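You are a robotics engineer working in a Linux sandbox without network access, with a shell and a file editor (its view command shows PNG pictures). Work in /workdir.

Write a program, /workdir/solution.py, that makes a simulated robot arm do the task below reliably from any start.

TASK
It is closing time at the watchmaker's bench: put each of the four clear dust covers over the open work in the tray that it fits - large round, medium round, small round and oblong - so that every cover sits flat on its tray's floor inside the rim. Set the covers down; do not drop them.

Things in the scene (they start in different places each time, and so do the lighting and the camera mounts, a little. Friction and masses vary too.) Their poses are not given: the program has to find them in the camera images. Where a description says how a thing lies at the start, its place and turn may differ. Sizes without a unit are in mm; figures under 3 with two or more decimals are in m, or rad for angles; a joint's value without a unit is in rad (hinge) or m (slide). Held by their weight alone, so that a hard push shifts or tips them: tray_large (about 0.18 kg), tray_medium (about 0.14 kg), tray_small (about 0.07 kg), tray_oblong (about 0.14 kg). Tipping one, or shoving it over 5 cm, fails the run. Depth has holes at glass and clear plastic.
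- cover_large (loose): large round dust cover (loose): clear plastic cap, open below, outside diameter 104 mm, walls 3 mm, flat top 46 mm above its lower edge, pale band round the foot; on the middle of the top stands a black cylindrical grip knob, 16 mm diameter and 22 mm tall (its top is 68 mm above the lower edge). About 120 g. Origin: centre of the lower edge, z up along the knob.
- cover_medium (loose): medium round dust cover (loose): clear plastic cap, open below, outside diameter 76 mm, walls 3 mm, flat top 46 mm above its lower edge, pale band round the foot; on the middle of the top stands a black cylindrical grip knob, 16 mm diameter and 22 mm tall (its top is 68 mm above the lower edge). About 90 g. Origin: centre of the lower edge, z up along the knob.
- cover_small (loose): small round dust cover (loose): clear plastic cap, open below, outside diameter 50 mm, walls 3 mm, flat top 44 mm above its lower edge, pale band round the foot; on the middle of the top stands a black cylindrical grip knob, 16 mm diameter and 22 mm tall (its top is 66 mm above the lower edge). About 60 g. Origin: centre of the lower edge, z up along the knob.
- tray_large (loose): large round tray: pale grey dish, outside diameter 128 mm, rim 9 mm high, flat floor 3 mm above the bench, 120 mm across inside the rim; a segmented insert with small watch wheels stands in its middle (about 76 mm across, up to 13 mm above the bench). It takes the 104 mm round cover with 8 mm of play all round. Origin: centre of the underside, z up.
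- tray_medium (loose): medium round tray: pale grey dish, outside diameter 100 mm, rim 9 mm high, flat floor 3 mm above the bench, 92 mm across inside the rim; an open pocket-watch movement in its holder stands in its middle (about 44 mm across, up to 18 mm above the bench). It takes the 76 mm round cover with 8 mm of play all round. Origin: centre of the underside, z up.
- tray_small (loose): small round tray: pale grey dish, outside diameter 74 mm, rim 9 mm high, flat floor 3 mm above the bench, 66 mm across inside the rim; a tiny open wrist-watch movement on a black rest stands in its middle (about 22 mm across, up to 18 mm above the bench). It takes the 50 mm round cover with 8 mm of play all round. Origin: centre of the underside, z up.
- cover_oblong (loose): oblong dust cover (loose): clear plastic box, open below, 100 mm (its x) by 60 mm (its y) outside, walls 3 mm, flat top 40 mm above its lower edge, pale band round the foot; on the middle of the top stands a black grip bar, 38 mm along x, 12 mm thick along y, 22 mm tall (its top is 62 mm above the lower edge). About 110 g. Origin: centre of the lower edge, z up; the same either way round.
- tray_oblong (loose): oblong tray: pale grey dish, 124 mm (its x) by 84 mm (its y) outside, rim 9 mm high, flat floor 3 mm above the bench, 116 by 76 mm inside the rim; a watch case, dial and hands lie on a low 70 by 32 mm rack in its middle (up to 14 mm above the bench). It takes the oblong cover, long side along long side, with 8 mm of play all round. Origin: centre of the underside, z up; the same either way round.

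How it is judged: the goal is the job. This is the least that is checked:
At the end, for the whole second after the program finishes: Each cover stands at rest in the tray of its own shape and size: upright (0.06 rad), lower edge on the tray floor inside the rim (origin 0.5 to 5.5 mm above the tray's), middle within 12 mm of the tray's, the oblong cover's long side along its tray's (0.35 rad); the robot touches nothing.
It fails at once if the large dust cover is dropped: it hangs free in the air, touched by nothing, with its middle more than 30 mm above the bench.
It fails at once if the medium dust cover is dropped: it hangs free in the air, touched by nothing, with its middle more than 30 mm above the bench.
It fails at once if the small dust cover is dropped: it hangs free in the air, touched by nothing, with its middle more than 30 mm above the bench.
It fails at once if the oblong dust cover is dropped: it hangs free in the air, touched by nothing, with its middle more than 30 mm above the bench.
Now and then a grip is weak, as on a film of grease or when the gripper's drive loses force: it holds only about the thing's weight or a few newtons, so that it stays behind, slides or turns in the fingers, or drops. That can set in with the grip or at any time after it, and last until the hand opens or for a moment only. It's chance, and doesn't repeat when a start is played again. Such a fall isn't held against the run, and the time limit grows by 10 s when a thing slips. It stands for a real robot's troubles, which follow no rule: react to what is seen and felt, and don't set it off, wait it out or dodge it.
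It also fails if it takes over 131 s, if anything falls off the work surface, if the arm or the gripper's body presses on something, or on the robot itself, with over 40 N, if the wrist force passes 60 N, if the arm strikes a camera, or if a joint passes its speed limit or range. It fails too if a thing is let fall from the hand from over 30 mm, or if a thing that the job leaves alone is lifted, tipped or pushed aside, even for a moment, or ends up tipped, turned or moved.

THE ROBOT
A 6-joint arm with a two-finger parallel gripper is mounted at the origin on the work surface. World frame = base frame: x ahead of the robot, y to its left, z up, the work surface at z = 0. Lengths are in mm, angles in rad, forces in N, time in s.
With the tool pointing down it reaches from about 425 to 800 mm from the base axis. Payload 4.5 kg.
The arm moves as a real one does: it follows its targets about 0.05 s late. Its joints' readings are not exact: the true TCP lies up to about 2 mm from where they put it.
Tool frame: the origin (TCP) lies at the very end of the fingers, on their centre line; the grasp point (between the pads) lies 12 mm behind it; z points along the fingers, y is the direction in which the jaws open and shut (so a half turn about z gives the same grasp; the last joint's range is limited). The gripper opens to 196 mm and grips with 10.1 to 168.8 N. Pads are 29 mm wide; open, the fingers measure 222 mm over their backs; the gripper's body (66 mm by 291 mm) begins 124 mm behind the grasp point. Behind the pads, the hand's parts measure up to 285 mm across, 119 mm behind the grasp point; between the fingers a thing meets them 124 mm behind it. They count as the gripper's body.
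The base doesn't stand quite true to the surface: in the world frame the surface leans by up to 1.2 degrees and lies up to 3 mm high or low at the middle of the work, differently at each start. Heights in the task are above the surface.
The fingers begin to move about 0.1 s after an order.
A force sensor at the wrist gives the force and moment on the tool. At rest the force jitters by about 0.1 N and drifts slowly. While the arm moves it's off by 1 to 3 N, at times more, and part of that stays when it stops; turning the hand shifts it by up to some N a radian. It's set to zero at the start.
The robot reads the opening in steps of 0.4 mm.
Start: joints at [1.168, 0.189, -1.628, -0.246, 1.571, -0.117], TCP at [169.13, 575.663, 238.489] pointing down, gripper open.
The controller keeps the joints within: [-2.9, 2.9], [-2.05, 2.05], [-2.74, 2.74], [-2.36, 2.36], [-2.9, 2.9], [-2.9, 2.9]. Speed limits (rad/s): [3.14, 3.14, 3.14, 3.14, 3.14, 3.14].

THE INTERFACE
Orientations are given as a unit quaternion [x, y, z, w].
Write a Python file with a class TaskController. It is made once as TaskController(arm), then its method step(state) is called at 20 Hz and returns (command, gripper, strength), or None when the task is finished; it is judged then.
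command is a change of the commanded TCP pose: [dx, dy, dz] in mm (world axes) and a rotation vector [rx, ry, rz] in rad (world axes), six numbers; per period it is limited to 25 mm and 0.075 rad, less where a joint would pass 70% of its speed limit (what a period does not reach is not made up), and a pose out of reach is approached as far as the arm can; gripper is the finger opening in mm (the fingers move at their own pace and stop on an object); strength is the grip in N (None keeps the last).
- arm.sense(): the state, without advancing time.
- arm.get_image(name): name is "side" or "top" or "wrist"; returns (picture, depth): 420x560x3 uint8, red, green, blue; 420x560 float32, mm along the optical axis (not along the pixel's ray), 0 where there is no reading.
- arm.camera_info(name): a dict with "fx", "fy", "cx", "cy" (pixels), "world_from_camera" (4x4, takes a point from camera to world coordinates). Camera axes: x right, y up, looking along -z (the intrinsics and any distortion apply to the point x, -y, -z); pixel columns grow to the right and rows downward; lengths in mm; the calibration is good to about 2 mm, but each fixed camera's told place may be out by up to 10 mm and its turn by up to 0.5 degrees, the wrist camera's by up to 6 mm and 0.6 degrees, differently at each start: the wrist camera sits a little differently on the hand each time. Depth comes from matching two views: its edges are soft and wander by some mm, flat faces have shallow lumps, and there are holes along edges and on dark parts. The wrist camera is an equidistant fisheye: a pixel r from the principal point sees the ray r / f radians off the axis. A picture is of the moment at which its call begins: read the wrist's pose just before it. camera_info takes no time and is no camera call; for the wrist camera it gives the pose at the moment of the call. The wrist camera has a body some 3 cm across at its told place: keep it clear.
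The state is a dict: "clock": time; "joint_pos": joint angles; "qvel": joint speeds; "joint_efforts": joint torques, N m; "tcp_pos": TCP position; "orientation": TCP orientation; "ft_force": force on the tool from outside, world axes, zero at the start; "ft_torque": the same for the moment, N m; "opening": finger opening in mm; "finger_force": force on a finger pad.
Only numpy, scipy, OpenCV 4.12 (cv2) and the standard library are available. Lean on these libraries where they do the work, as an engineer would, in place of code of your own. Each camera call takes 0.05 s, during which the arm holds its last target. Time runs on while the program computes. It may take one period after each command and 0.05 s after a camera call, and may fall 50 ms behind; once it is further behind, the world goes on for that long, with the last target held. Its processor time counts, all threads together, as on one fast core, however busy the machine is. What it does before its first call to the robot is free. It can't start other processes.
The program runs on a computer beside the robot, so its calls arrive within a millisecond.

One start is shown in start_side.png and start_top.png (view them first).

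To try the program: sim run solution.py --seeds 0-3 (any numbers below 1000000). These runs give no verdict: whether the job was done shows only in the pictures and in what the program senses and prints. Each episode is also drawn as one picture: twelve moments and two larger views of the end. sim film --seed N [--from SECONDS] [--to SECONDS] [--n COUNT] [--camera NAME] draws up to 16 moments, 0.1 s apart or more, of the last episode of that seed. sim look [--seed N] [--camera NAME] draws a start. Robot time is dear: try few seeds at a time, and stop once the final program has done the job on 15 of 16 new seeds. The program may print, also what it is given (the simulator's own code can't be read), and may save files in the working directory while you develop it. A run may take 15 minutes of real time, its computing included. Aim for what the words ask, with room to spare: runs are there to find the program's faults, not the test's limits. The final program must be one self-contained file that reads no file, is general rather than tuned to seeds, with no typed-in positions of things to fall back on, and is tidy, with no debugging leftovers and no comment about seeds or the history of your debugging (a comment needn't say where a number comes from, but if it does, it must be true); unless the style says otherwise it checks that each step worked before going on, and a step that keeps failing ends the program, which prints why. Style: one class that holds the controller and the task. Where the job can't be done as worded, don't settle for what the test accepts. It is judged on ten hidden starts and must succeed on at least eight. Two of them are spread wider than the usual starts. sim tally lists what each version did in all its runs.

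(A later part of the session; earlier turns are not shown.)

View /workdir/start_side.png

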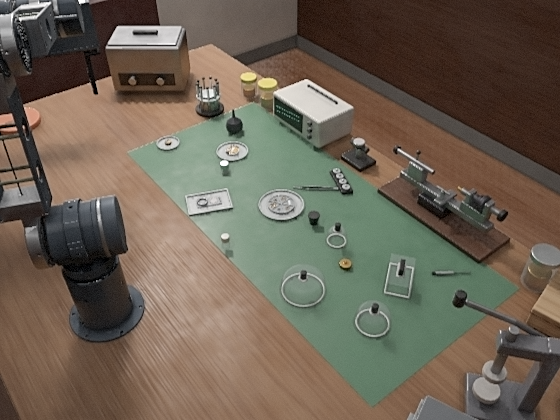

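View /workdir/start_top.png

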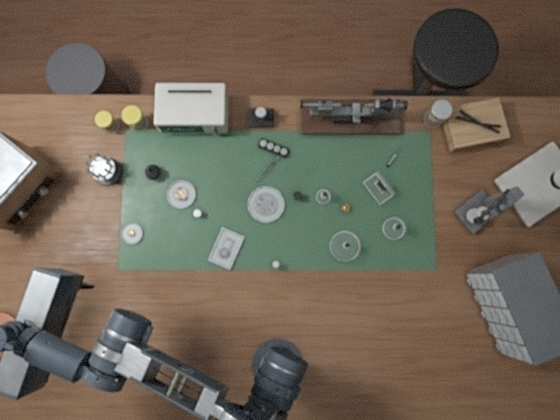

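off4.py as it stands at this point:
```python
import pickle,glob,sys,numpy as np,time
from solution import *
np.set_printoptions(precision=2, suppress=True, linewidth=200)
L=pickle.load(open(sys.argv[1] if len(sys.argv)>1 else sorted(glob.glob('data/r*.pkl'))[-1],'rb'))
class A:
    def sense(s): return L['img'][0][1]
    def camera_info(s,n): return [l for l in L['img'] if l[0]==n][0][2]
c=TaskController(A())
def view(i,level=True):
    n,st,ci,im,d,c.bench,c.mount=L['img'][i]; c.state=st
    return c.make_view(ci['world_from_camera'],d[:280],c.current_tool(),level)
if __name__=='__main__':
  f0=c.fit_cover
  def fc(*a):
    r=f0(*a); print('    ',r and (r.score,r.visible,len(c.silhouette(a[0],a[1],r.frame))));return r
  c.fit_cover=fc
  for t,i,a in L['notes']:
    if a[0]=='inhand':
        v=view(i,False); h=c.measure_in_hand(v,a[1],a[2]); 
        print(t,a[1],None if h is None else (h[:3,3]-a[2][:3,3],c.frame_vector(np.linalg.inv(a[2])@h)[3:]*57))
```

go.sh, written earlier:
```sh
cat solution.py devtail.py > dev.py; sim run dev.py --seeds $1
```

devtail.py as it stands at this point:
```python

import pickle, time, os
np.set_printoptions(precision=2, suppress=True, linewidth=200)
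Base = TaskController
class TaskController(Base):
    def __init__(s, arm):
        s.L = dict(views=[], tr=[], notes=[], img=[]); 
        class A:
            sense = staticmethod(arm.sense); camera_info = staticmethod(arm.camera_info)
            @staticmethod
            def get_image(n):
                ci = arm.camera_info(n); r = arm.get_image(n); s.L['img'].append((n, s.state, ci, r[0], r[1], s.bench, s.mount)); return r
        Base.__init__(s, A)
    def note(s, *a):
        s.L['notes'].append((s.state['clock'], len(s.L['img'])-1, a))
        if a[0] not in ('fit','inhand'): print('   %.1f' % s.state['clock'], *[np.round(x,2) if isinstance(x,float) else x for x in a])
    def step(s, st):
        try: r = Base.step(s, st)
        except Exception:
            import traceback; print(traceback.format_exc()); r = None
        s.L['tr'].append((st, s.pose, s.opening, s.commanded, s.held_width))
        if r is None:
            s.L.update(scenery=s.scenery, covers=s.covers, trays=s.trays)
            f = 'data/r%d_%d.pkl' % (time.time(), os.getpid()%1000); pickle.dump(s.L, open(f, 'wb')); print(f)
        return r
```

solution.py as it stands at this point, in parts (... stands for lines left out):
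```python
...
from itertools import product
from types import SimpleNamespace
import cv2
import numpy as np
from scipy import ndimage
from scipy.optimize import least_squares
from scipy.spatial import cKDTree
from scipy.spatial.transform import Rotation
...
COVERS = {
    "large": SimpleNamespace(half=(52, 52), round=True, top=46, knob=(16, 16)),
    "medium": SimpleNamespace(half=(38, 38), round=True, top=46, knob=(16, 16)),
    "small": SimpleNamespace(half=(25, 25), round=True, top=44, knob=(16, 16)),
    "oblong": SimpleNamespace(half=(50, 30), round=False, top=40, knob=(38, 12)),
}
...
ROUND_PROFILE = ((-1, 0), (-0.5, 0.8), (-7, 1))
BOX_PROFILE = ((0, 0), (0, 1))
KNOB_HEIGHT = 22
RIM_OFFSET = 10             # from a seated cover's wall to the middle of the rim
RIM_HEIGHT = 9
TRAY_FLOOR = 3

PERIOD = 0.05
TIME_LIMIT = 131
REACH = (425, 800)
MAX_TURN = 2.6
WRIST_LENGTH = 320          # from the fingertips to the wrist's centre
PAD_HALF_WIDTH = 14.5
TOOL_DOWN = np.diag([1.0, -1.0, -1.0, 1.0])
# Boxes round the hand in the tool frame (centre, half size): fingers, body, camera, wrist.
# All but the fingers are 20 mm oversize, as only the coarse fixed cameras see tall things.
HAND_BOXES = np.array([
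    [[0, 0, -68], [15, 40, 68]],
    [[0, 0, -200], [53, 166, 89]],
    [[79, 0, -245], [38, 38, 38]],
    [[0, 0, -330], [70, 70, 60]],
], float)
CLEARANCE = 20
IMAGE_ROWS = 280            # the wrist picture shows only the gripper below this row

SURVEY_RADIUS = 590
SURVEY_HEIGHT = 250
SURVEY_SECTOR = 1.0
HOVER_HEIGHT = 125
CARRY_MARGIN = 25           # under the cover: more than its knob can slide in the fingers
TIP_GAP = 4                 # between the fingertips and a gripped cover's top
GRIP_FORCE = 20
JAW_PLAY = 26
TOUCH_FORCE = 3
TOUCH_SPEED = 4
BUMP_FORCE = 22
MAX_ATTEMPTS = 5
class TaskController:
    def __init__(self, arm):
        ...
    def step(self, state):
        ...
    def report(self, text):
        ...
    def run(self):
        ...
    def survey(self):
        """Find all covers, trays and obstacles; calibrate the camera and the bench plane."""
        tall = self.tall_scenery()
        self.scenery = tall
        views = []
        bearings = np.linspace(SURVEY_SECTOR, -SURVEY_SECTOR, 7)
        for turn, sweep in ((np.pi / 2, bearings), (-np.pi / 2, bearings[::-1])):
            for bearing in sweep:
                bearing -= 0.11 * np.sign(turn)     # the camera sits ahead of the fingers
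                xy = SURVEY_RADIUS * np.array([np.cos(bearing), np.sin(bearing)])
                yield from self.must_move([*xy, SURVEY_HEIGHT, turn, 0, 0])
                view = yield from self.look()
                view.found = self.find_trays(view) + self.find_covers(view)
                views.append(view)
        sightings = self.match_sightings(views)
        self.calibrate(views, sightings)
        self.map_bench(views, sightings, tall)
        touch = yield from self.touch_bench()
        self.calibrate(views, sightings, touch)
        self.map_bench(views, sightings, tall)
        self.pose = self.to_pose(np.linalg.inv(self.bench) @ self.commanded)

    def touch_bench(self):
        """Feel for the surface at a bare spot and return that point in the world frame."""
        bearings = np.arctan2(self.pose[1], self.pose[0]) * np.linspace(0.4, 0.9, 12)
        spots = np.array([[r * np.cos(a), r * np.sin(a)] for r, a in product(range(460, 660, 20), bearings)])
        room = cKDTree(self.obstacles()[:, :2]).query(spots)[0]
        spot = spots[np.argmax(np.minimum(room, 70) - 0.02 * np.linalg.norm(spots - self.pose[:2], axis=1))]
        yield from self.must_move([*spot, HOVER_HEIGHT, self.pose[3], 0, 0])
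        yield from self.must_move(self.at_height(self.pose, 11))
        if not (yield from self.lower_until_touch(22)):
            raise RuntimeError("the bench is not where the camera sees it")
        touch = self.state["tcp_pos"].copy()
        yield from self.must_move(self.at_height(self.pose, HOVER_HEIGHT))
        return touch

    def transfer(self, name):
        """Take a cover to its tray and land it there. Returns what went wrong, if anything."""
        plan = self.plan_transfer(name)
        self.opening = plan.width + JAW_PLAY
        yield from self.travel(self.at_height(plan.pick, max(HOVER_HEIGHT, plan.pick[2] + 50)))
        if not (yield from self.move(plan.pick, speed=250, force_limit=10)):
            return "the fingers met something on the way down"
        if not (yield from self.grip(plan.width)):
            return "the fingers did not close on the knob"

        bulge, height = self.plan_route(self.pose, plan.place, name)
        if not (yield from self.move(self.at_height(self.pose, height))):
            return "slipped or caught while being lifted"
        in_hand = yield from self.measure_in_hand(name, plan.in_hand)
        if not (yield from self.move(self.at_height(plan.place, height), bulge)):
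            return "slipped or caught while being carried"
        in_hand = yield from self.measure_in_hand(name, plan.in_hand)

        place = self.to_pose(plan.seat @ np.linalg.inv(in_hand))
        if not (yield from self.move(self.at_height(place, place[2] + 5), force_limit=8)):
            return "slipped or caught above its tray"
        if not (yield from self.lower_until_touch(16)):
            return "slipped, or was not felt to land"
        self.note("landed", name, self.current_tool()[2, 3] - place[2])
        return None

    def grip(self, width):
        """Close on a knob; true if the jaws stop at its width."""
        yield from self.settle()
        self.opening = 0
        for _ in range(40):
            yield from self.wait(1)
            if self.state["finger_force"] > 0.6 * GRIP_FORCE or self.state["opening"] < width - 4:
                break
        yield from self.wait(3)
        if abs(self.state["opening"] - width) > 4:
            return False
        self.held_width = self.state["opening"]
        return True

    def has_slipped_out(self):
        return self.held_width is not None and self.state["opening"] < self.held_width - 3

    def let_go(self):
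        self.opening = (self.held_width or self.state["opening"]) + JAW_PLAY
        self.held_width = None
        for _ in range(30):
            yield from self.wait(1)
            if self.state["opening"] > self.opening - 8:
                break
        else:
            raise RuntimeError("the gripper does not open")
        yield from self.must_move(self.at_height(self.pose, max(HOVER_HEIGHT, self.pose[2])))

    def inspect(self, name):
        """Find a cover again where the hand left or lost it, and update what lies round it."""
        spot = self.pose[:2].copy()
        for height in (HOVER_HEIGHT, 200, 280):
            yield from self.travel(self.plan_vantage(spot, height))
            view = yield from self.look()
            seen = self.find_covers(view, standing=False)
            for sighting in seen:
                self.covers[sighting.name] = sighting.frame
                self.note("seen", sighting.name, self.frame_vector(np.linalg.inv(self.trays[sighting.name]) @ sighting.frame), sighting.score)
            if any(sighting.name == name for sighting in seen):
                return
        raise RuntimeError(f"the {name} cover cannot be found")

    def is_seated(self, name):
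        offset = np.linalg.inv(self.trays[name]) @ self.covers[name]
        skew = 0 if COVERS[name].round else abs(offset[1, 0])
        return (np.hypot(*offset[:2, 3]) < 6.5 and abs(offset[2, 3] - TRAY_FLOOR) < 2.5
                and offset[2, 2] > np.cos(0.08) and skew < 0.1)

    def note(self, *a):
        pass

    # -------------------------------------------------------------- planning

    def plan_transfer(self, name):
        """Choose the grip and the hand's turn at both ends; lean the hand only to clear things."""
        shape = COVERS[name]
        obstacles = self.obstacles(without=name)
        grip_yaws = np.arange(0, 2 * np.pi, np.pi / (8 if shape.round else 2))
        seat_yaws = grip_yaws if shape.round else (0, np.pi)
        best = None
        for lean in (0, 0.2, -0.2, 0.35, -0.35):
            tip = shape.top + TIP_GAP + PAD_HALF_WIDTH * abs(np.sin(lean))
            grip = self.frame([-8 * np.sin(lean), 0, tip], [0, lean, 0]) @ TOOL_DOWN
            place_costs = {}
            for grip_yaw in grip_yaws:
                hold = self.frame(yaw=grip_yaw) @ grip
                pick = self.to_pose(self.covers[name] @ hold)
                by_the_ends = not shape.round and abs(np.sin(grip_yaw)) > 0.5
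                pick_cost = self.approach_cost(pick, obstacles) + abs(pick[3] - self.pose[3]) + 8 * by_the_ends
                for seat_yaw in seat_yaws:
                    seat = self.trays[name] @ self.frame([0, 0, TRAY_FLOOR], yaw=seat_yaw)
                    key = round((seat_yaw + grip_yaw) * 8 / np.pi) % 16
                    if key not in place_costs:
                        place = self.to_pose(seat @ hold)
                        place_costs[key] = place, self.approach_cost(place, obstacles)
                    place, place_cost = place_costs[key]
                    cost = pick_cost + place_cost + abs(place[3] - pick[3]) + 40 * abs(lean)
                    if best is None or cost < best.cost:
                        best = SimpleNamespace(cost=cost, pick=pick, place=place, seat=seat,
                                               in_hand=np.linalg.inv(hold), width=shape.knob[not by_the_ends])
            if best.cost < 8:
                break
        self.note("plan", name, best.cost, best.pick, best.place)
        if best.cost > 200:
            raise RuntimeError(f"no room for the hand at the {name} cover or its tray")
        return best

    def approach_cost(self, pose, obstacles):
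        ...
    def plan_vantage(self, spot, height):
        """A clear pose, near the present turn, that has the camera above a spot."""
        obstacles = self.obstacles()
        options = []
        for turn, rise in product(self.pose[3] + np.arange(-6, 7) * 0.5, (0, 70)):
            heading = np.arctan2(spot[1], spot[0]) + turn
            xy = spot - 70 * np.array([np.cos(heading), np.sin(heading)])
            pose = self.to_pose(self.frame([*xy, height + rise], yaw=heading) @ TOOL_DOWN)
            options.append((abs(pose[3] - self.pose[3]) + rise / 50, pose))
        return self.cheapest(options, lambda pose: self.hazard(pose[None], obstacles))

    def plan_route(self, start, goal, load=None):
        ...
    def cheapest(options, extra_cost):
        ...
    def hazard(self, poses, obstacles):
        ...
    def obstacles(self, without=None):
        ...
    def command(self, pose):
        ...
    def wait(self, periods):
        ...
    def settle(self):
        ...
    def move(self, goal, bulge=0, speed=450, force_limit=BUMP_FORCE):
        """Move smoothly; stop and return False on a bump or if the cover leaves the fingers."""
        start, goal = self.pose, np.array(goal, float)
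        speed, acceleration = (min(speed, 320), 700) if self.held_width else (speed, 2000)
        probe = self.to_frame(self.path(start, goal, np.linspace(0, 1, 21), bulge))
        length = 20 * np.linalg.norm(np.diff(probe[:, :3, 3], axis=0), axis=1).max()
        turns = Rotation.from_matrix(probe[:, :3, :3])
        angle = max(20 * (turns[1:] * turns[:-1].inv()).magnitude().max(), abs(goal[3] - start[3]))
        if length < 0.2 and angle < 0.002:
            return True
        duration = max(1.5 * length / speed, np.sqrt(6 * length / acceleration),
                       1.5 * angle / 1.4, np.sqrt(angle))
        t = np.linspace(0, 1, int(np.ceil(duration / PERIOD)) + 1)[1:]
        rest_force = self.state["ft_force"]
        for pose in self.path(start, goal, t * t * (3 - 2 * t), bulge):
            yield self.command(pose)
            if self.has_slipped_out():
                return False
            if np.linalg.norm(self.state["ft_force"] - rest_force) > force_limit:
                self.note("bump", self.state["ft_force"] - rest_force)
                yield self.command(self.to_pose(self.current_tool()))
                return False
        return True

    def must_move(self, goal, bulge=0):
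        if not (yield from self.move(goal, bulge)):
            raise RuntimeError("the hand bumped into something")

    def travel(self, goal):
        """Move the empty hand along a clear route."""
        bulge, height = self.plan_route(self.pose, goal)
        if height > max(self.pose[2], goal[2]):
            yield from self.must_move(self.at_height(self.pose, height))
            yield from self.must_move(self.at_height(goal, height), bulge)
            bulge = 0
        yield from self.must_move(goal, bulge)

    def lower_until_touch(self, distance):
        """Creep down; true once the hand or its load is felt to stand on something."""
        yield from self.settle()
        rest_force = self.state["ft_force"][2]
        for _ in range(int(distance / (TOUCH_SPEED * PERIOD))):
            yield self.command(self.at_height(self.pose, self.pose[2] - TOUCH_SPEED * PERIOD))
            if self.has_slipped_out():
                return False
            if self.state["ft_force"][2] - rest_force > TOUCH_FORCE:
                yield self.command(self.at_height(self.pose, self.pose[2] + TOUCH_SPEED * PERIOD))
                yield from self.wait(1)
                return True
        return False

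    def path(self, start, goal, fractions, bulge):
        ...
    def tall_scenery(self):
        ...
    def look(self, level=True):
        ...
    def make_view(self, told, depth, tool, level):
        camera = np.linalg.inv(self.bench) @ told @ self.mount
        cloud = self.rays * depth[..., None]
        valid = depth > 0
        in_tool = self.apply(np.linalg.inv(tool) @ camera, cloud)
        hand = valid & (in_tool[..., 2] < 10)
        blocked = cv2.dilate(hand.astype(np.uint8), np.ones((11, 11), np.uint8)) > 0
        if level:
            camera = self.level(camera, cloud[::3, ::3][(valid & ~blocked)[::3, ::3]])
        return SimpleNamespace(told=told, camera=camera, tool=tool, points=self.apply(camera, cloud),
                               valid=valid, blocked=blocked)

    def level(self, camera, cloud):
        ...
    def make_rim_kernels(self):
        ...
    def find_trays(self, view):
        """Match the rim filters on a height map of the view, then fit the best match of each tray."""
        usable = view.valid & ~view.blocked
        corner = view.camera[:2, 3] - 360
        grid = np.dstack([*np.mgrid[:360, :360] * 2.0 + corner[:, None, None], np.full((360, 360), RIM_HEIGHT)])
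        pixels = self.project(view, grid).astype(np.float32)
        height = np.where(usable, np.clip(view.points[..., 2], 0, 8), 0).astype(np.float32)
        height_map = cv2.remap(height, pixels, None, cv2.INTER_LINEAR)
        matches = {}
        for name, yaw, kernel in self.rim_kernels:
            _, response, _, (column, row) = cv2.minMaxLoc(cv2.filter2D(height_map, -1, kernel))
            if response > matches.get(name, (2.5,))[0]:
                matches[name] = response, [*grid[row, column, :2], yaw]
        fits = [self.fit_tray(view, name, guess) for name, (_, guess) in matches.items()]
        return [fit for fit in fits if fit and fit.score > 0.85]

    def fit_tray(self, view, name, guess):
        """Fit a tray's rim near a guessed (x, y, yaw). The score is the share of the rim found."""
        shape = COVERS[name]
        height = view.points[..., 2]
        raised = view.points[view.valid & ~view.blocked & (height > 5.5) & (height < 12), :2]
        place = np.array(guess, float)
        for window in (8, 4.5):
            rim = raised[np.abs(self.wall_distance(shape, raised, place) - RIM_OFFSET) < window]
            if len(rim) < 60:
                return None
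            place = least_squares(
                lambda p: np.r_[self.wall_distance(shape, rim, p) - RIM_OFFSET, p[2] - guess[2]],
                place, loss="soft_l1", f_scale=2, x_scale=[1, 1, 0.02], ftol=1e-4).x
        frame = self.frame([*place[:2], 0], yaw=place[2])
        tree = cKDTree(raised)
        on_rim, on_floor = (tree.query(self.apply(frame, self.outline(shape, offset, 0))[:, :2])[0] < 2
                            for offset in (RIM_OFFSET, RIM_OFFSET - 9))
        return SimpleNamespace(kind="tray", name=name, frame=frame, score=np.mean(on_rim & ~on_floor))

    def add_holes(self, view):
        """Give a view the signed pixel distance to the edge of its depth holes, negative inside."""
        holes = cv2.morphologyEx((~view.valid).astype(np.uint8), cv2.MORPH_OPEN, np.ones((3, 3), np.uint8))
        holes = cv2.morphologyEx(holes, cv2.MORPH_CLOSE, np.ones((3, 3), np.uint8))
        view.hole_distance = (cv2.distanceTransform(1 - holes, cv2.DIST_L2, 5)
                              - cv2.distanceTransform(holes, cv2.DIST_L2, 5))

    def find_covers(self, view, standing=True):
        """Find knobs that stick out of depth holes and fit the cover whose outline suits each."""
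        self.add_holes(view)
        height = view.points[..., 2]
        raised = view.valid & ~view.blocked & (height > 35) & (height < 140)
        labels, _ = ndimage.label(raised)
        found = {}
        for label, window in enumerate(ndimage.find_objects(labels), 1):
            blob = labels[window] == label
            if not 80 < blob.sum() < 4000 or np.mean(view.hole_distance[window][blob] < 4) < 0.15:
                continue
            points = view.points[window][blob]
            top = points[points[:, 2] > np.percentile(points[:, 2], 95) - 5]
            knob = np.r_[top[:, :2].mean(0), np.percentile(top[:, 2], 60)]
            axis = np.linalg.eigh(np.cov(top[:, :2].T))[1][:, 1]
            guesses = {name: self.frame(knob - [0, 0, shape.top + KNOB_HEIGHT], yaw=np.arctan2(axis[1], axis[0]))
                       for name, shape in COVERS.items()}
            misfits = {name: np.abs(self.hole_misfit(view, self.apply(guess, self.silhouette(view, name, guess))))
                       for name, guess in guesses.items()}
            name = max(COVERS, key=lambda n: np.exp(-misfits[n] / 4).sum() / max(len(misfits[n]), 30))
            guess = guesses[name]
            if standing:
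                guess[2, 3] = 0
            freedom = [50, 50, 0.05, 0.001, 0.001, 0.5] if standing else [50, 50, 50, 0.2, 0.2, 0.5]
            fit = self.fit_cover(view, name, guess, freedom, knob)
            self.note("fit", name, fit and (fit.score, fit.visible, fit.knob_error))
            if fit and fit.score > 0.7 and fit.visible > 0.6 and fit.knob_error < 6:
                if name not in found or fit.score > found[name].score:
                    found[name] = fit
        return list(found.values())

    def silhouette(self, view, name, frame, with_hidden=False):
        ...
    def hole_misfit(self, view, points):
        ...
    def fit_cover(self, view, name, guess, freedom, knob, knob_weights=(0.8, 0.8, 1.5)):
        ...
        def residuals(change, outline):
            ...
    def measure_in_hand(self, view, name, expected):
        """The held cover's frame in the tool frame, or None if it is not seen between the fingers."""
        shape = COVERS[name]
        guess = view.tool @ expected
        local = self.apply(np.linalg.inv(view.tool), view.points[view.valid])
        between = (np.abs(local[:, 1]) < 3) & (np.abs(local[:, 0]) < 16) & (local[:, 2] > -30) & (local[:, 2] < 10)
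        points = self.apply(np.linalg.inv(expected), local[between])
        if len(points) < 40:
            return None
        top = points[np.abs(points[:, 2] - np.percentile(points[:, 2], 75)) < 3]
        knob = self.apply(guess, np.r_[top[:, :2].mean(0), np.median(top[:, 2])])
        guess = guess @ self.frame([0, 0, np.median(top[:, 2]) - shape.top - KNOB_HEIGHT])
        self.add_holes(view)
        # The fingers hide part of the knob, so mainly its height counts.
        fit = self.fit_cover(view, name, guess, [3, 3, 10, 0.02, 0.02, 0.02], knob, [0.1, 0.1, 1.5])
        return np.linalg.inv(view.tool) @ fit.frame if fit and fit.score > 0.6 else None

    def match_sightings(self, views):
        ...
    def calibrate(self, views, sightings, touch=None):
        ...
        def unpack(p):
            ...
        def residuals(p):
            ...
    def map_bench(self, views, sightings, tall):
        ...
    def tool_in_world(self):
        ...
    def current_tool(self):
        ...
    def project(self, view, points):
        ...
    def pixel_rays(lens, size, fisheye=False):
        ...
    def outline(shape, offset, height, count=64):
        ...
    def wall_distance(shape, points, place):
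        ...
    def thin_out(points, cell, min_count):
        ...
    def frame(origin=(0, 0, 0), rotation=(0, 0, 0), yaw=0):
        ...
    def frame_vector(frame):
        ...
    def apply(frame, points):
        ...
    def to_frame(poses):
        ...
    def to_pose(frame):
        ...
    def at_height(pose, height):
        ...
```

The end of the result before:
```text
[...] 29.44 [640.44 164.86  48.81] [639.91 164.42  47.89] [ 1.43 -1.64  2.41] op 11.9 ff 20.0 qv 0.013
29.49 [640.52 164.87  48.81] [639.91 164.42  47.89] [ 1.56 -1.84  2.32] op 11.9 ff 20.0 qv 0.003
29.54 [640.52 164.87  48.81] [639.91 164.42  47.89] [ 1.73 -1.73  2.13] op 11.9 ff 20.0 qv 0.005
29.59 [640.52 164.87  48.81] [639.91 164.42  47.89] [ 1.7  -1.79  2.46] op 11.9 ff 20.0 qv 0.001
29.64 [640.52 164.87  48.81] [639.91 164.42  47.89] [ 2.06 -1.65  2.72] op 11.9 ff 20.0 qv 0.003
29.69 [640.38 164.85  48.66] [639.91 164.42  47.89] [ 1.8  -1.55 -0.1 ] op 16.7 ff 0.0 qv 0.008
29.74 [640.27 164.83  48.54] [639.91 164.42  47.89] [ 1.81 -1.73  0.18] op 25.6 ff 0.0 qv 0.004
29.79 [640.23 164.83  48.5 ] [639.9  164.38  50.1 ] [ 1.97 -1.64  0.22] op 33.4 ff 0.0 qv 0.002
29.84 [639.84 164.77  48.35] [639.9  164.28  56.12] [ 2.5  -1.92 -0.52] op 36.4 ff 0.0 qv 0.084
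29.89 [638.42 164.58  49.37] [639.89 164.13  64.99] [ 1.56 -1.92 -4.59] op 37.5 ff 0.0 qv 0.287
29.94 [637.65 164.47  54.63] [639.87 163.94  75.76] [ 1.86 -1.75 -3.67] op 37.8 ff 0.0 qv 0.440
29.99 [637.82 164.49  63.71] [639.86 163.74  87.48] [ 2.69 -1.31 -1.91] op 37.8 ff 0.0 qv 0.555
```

```bash
cd /workdir; python3 - <<'E'
s=open('solution.py').read()
def rep(a,b):
    global s
    assert s.count(a)==1,(s.count(a),a); s=s.replace(a,b)
def sec(a,b,new):
    global s
    i=s.index(a); j=s.index(b,i); s=s[:i]+new+s[j:]
rep("- cv2.distanceTransform(holes, cv2.DIST_L2, 5))","- cv2.distanceTransform(holes, cv2.DIST_L2, 5)).astype(float)")
rep("TIME_LIMIT = 131\n","")
rep("SURVEY_SECTOR = 1.0\n","SURVEY_SECTORS = (0.95, 1.25)   # the wider one is swept only if something is missing\n")
sec("        views = []\n        bearings","        sightings = self.match",'''        views = []
        for sector in SURVEY_SECTORS:
            for side in (1, -1):
                for bearing in side * np.linspace(sector, -sector, 7):
                    xy = SURVEY_RADIUS * np.array([np.cos(bearing), np.sin(bearing)])
                    yield from self.must_move([*xy, SURVEY_HEIGHT, side * np.pi / 2, 0, 0])
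                    view = yield from self.look()
                    view.found = self.find_trays(view) + self.find_covers(view)
                    views.append(view)
            if len({(s.kind, s.name) for view in views for s in view.found}) == 2 * len(COVERS):
                break
''')
sec("    def transfer(","    def grip(",'''    def transfer(self, name):
        """Take a cover to its tray and land it there. Returns what went wrong, if anything."""
        plan = self.plan_transfer(name)
        self.opening = plan.width + JAW_PLAY
        yield from self.travel(self.at_height(plan.pick, max(HOVER_HEIGHT, plan.pick[2] + 50)))
        if not (yield from self.move(plan.pick, speed=200, force_limit=15)):
            return "the fingers met something on the way down"
        if not (yield from self.grip(plan.width)):
            return "the fingers did not close on the knob"

        bulge, height = self.plan_route(self.pose, plan.place, name)
        if not (yield from self.carry(self.at_height(self.pose, height))):
            return "slipped out while being lifted"
        in_hand = yield from self.check_hold(name, plan.in_hand)
        if self.has_slipped_out():
            return "slipped out after being lifted"
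        slid = np.linalg.norm(in_hand[:3, 3] - plan.in_hand[:3, 3]) > 4
        weak = self.state["finger_force"] < 0.6 * GRIP_FORCE
        if (slid or weak) and self.stands_on_bench(name):
            yield from self.land(self.covers[name], in_hand)
            return "the grip was poor, so it was set down to be gripped again"

        if not (yield from self.carry(self.at_height(plan.place, height), bulge)):
            return "slipped out while being carried"
        in_hand = yield from self.check_hold(name, in_hand)
        if not (yield from self.land(plan.seat, in_hand)):
            return "slipped out above its tray"
        return None

    def check_hold(self, name, expected):
        """Where the cover hangs in the tool frame; the expected place if it cannot be made out."""
        view = yield from self.look(level=False)
        measured = self.measure_in_hand(view, name, expected)
        self.note("inhand", name, expected)
        self.note("hold", name, None if measured is None else self.frame_vector(np.linalg.inv(expected) @ measured), self.state["finger_force"])
        if measured is None:
            self.report(f"{name} cover: not made out between the fingers")
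        return expected if measured is None else measured

    def land(self, seat, in_hand):
        """Lower the held cover onto a seat until it is felt to stand; false if it slips out first."""
        pose = self.to_pose(seat @ np.linalg.inv(in_hand))
        if not self.has_slipped_out():
            if not (yield from self.move(self.at_height(pose, pose[2] + 5), speed=120, force_limit=10)):
                yield from self.move(self.at_height(self.pose, self.pose[2] + 4))
        landed = yield from self.lower_until_touch(self.pose[2] - pose[2] + KNOB_HEIGHT + 5)
        self.note("landed", self.current_tool()[2, 3] - pose[2], self.state["finger_force"])
        if not landed and not self.has_slipped_out():
            raise RuntimeError("the cover was not felt to land")
        return landed

''')
sec("    def let_go(","    def note(",'''    def let_go(self):
        """Ease the jaws and rise a little before opening, so that the fingertips cannot drag the cover."""
        width, self.held_width = self.state["opening"], None
        for play, height in ((6, self.pose[2] + 4), (JAW_PLAY, max(HOVER_HEIGHT, self.pose[2] + 50))):
            self.opening = width + play
            for _ in range(30):
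                yield from self.wait(1)
                if self.state["opening"] > width + 0.6 * play:
                    break
            else:
                raise RuntimeError("the gripper does not open")
            yield from self.must_move(self.at_height(self.pose, height), force_limit=2 * BUMP_FORCE)

    def inspect(self, name):
        """Find a cover again where the hand left or lost it, and update what lies round it."""
        spot = self.pose[:2].copy()
        for height in (HOVER_HEIGHT, 200, 300):
            yield from self.travel(self.plan_vantage(spot, height))
            view = yield from self.look()
            self.update_trays(view)
            seen = self.find_covers(view, standing=False)
            for sighting in seen:
                self.note("seen", sighting.name, self.frame_vector(np.linalg.inv(self.trays[sighting.name]) @ sighting.frame), sighting.score)
                moved = np.linalg.norm(sighting.frame[:3, 3] - self.covers[sighting.name][:3, 3]) > 5
                if sighting.name == name or (moved and sighting.visible > 0.9):
                    self.covers[sighting.name] = sighting.frame
            if any(sighting.name == name for sighting in seen):
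                return
        raise RuntimeError(f"the {name} cover cannot be found with its knob up")

    def update_trays(self, view):
        """Follow any tray in view that has been nudged."""
        fits = self.find_trays(view)
        for name, frame in self.trays.items():
            fits.append(self.fit_tray(view, name, [*frame[:2, 3], np.arctan2(frame[1, 0], frame[0, 0])]))
        for fit in fits:
            if fit and fit.visible > 0.45 and fit.score > 0.8:
                offset = np.linalg.inv(self.trays[fit.name]) @ fit.frame
                turned = not COVERS[fit.name].round and abs(offset[1, 0]) > 0.05
                self.note("trayfit", fit.name, offset[:2, 3], offset[1, 0], fit.score, fit.visible)
                if turned or 2.5 < np.hypot(*offset[:2, 3]) < 60:
                    self.trays[fit.name] = fit.frame

    def stands_on_bench(self, name):
        return abs(self.covers[name][2, 3]) < 2 and self.covers[name][2, 2] > np.cos(0.06)

    def is_seated(self, name):
        offset = np.linalg.inv(self.trays[name]) @ self.covers[name]
        skew = 0 if COVERS[name].round else abs(offset[1, 0])
        return (np.hypot(*offset[:2, 3]) < 6 and abs(offset[2, 3] - TRAY_FLOOR) < 2.2
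                and offset[2, 2] > np.cos(0.08) and skew < 0.08)

''')
rep("pick_cost = self.approach_cost(pick, obstacles) + abs(pick[3] - self.pose[3]) + 8 * by_the_ends",
    "pick_cost = (self.approach_cost(pick, obstacles) + abs(pick[3] - self.pose[3])\n                             + 10 * abs(pick[5]) + 8 * by_the_ends)")
rep("for turn, rise in product(self.pose[3] + np.arange(-6, 7) * 0.5, (0, 70)):","for turn, back, rise in product(self.pose[3] + np.arange(-6, 7) * 0.5, (70, 40), (0, 70)):")
rep("xy = spot - 70 *","xy = spot - back *")
rep("+ rise / 50, pose))","+ rise / 50 - back / 50, pose))")
rep('''            if self.has_slipped_out():
                return False
            if np.linalg.norm''','''            if self.has_slipped_out():
                yield self.command(self.at_height(pose, max(pose[2], self.current_tool()[2, 3])))
                return False
            if np.linalg.norm''')
sec("    def must_move(","    def travel(",'''    def must_move(self, goal, bulge=0, force_limit=BUMP_FORCE):
        if not (yield from self.move(goal, bulge, force_limit=force_limit)):
            raise RuntimeError("the hand bumped into something")

    def carry(self, goal, bulge=0):
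        """Move with a cover in the hand; false if it slips out."""
        if not (yield from self.move(goal, bulge)) and not self.has_slipped_out():
            raise RuntimeError("the hand or its cover bumped into something")
        return not self.has_slipped_out()

''')
rep("if fit and fit.score > 0.85]","if fit and fit.score * fit.visible > 0.85]")
rep('''The score is the share of the rim found."""''','''The score is the share of the visible rim found."""''')
rep("RIM_OFFSET, p[2] - guess[2]],","RIM_OFFSET, (p - guess) * [0.2, 0.2, 5]],")
rep('''        return SimpleNamespace(kind="tray", name=name, frame=frame, score=np.mean(on_rim & ~on_floor))
''','''        pixels = self.project(view, self.apply(frame, self.outline(shape, RIM_OFFSET, RIM_HEIGHT)))
        unhidden = (view.hole_distance > 1) & ~view.blocked & (height < 20)
        visible = ndimage.map_coordinates(unhidden.astype(np.uint8), pixels.T[::-1], order=0) > 0
        return SimpleNamespace(kind="tray", name=name, frame=frame, visible=visible.mean(),
                               score=np.sum(on_rim & ~on_floor & visible) / max(visible.sum(), 1))
''')
sec("    def add_holes(","    def find_covers(","")
s=s.replace("        self.add_holes(view)\n","")
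rep('''        return SimpleNamespace(told=told, camera=camera, tool=tool, points=self.apply(camera, cloud),
                               valid=valid, blocked=blocked)
''','''        holes = (~valid).astype(np.uint8)
        for operation in (cv2.MORPH_OPEN, cv2.MORPH_CLOSE):
            holes = cv2.morphologyEx(holes, operation, np.ones((3, 3), np.uint8))
        hole_distance = (cv2.distanceTransform(1 - holes, cv2.DIST_L2, 5)       # pixels, negative inside
                         - cv2.distanceTransform(holes, cv2.DIST_L2, 5)).astype(float)
        return SimpleNamespace(told=told, camera=camera, tool=tool, points=self.apply(camera, cloud),
                               valid=valid, blocked=blocked, hole_distance=hole_distance)
''')
rep("""        self.map_bench(views, sightings, tall)
        touch =""","""        self.map_bench(views, sightings, tall)
        touch =""")
rep("yield from self.must_move(self.at_height(self.pose, HOVER_HEIGHT))\n        return touch","yield from self.must_move(self.at_height(self.pose, HOVER_HEIGHT), force_limit=2 * BUMP_FORCE)\n        return touch")
open('solution.py','w').write(s)
E
sed -i "s/if a\[0\] not in ('fit','inhand')/if a[0] not in ('fit','inhand') and not (a[0] in('cover','tray','calib') and 'touch' not in s.L)/; s/    def step(s, st):/    def touch_bench(s):\n        r = yield from Base.touch_bench(s); s.L['touch']=r; return r\n    def step(s, st):/" devtail.py
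python3 off4.py | grep -v '^  '; sh go.sh 11; sh go.sh 26
```

```text
25.3917 oblong (array([-0.74, -0.02, -0.68]), array([-0.18,  0.26, -0.44]))
26.9917 oblong (array([-0.72,  0.03, -0.63]), array([-0.21,  0.24, -0.51]))
34.3417 large (array([ 0.8 , -0.21, -0.39]), array([ 0.15, -0.41, -0.05]))
37.5417 large (array([ 0.71, -0.21, -0.36]), array([ 0.22, -0.27, -0.09]))
46.1917 medium (array([ 0.17,  0.09, -0.82]), array([-0.1 ,  0.39, -0.28]))
47.5917 medium (array([ 0.16,  0.19, -0.75]), array([-0.36,  0.33, -0.25]))
55.9917 medium (array([ 0.46,  0.08, -1.24]), array([ 0.04, -0.37,  0.2 ]))
56.5917 medium (array([ 0.78,  0.12, -1.13]), array([ 0.31, -0.16,  0.15]))
64.3917 small (array([-0.05, -0.12, -0.47]), array([-0.08,  0.18,  0.17]))
67.1917 small (array([-0.03, -0.16, -0.52]), array([-0.04,  0.13,  0.18]))
seed 11: ran (72.18 s, 2.18 s of it while the program computed)
  peaks (forces smoothed over 0.04 s; joint_speed as a share of its limit): {'wrist_N': 12.29, 'joint_speed': 0.44}
  printed:
       22.4 calib [-0.62  4.21  3.61  0.16  0.42  0.15 -8.14 -0.38 -0.53] 0.15 0.24 0.7
       22.4 cover large 5 [347.47 345.74] [0.41 0.22] 1.19
       22.4 cover medium 4 [456.88 -12.11] [0.08 0.14] -0.23
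       22.4 cover small 4 [ 481.36 -213.19] [0.15 0.19] 0.26
       22.4 cover oblong 2 [ 451.04 -392.35] [0.01 0.01] -0.06
       22.4 tray large 3 [ 459.69 -543.57] [0.09 0.15] 0.0
       22.4 tray medium 3 [457.6  525.55] [0.1  0.36] 0.0
       22.4 tray small 4 [ 595.78 -190.71] [0.1 0.4] 0.0
       22.4 tray oblong 4 [595.63 203.99] [0.37 0.24] 0.36
       22.4 plan large 18.86 [345.55 343.77  54.97   0.02   0.35   0.  ] [ 458.64 -546.11   57.97    2.05    0.35    0.  ]
       26.3 hold large [-1.37  0.71  0.55 -0.   -0.   -0.  ] 20.0
       32.1 hold large [-0.17  0.05 -0.2   0.   -0.01  0.  ] 20.0
       34.5 landed 0.28 20.0
       38.8 trayfit large [ 0.33 -0.56] -0.0 1.0 0.89
       38.8 trayfit large [ 0.33 -0.56] -0.0 1.0 0.91
       38.8 seen large [ 1.99  0.78  2.54 -0.01 -0.03  2.74] 1.0
    [ 38.8 s] large cover is seated
       38.8 plan oblong 1.64 [ 451.04 -392.35   44.      0.66    0.      0.  ] [595.63 203.99  47.     0.03   0.     0.  ]
       42.2 hold oblong [-1.97 -0.02  0.12 -0.    0.01 -0.  ] 20.0
       45.9 hold oblong [ 0.   -0.04 -0.06 -0.    0.   -0.  ] 20.0
       48.2 landed 0.29 20.01
       49.9 trayfit oblong [-0.12 -0.11] 0.0 1.0 0.98
       49.9 trayfit oblong [-0.12 -0.11] 0.0 1.0 0.98
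       49.9 seen oblong [ 2.13 -0.05  2.1  -0.02  0.01 -3.13] 1.0
    [ 49.9 s] oblong cover is seated
       49.9 plan medium 0.55 [456.88 -12.11  50.     0.19   0.     0.  ] [457.6  525.55  53.    -0.07   0.     0.  ]
       52.9 hold medium [-0.14 -0.2   0.18 -0.01  0.   -0.  ] 20.0
       56.6 hold medium [ 0.12  0.08 -0.14  0.    0.    0.  ] 20.0
       59.0 landed 0.08 20.01
       60.7 trayfit medium [-0.08  0.39] -0.0 1.0 1.0
       60.7 trayfit medium [-0.08  0.39] 0.0 1.0 1.0
       60.7 seen medium [-0.08  0.7   2.55  0.01  0.01  1.02] 1.0
    [ 60.7 s] medium cover is seated
       60.7 plan small 0.18 [ 481.36 -213.19   48.     -0.11    0.      0.  ] [ 595.78 -190.71   51.     -0.08    0.      0.  ]
       65.4 hold small [-0.87  0.77 -0.3  -0.   -0.    0.  ] 20.0
       66.6 hold small [-0.13 -0.2   0.16 -0.   -0.    0.  ] 20.0
       69.0 landed -0.09 20.0
       70.6 trayfit small [0.2 0.4] -0.0 1.0 1.0
       70.6 trayfit small [0.2 0.4] -0.0 1.0 1.0
       70.6 seen small [ 1.36  0.79  2.17  0.03 -0.03  3.04] 1.0
    [ 70.6 s] small cover is seated
    [ 70.6 s] all four covers are on their trays
    data/r1799220531_346.pkl
seed 11 drawn, picture: /workdir/pics/film_4_11.png
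1 run
seed 26: ran (71.48 s, 2.08 s of it while the program computed)
  peaks (forces smoothed over 0.04 s; joint_speed as a share of its limit): {'wrist_N': 14.16, 'joint_speed': 0.44}
  printed:
       23.6 calib [-0.02  5.01 -0.11  0.26 -0.38  0.28 -1.67 -0.39  0.08] 0.18 0.25 0.81
       23.6 cover large 3 [ 571.6  -144.35] [0.14 0.51] 1.14
       23.6 cover medium 3 [470.49 520.98] [0.05 0.14] 0.91
       23.6 cover small 6 [486.63  64.03] [0.3  0.22] 0.2
       23.6 cover oblong 3 [ 454.63 -530.42] [0.06 0.09] -0.42
       23.6 tray large 2 [ 479.44 -351.08] [0.06 0.07] 0.01
       23.6 tray medium 6 [431.76 -70.57] [0.15 0.45] 0.01
       23.6 tray small 2 [590.07 242.31] [0.05 0.  ] 0.01
       23.6 tray oblong 4 [415.92 356.25] [0.3  0.07] -0.11
       23.6 plan small 1.74 [486.63  64.03  48.    -0.32   0.     0.  ] [590.07 242.31  51.    -0.38   0.     0.  ]
       26.9 hold small [-0.56  0.12 -0.06 -0.   -0.   -0.  ] 20.0
       28.4 hold small [-0.03  0.07 -0.16 -0.   -0.   -0.  ] 20.0
       31.0 landed -0.59 20.0
       32.7 trayfit small [ 0.11 -0.35] -0.01 1.0 1.0
       32.7 trayfit small [ 0.11 -0.35] 0.0 1.0 1.0
       32.7 seen small [ 0.94  1.17  1.95 -0.02  0.03 -2.67] 1.0
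    [ 32.7 s] small cover is seated
       32.7 plan medium 0.53 [470.49 520.98  50.    -0.32   0.     0.  ] [431.76 -70.57  53.    -0.22   0.     0.  ]
       36.0 hold medium [-0.03 -0.16 -0.62 -0.    0.   -0.  ] 20.0
       40.0 hold medium [ 0.03 -0.1   0.15 -0.    0.    0.  ] 20.0
       42.4 landed 0.34 20.01
       45.4 trayfit medium [-1.25 -0.3 ] -0.01 1.0 0.98
       45.4 trayfit medium [-1.25 -0.3 ] -0.0 1.0 0.97
       45.4 seen large [ 93.32 205.56  -1.03  -0.02   0.01   2.44] 1.0
       45.4 seen medium [ 0.05 -0.07  2.25 -0.01 -0.    1.82] 1.0
    [ 45.4 s] medium cover is seated
       45.4 plan large 1.93 [ 571.6  -144.35   50.     -0.18    0.      0.  ] [ 479.44 -351.08   53.     -0.15    0.      0.  ]
       49.3 hold large [-0.05 -0.25 -0.62 -0.01  0.   -0.  ] 20.0
       50.8 hold large [-0.02  0.03 -0.06 -0.    0.    0.  ] 20.0
       53.3 landed -0.27 20.01
       55.0 trayfit large [-0.35 -0.05] -0.01 1.0 1.0
       55.0 trayfit large [-0.35 -0.05] 0.0 1.0 1.0
       55.0 seen oblong [ 133.87 -879.06   -0.61    0.03    0.09    2.81] 1.0
       55.0 seen large [ 0.71 -0.42  1.96  0.01 -0.01  1.08] 1.0
    [ 55.0 s] large cover is seated
       55.0 plan oblong 27.11 [ 453.52 -532.93   48.97    2.02    0.35    0.  ] [415.62 353.53  51.97   0.76   0.35   0.  ]
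       59.8 hold oblong [-0.19 -1.34 -1.36 -0.01  0.01  0.  ] 20.0
       65.1 hold oblong [-0.1  -1.73  0.16 -0.    0.    0.  ] 20.0
       68.2 landed -0.79 20.02
       70.0 trayfit oblong [-0.64  0.01] -0.0 1.0 1.0
       70.0 trayfit oblong [-0.64  0.01] 0.0 1.0 1.0
       70.0 seen oblong [-0.09  3.65  2.36  0.01 -0.01  3.13] 1.0
       70.0 seen small [ 2.33 -0.49  1.82  0.08 -0.06 -3.03] 0.93
    [ 70.0 s] oblong cover is seated
    [ 70.0 s] all four covers are on their trays
    data/r1799220604_178.pkl
seed 26 drawn, picture: /workdir/pics/film_5_26.png
1 run
```

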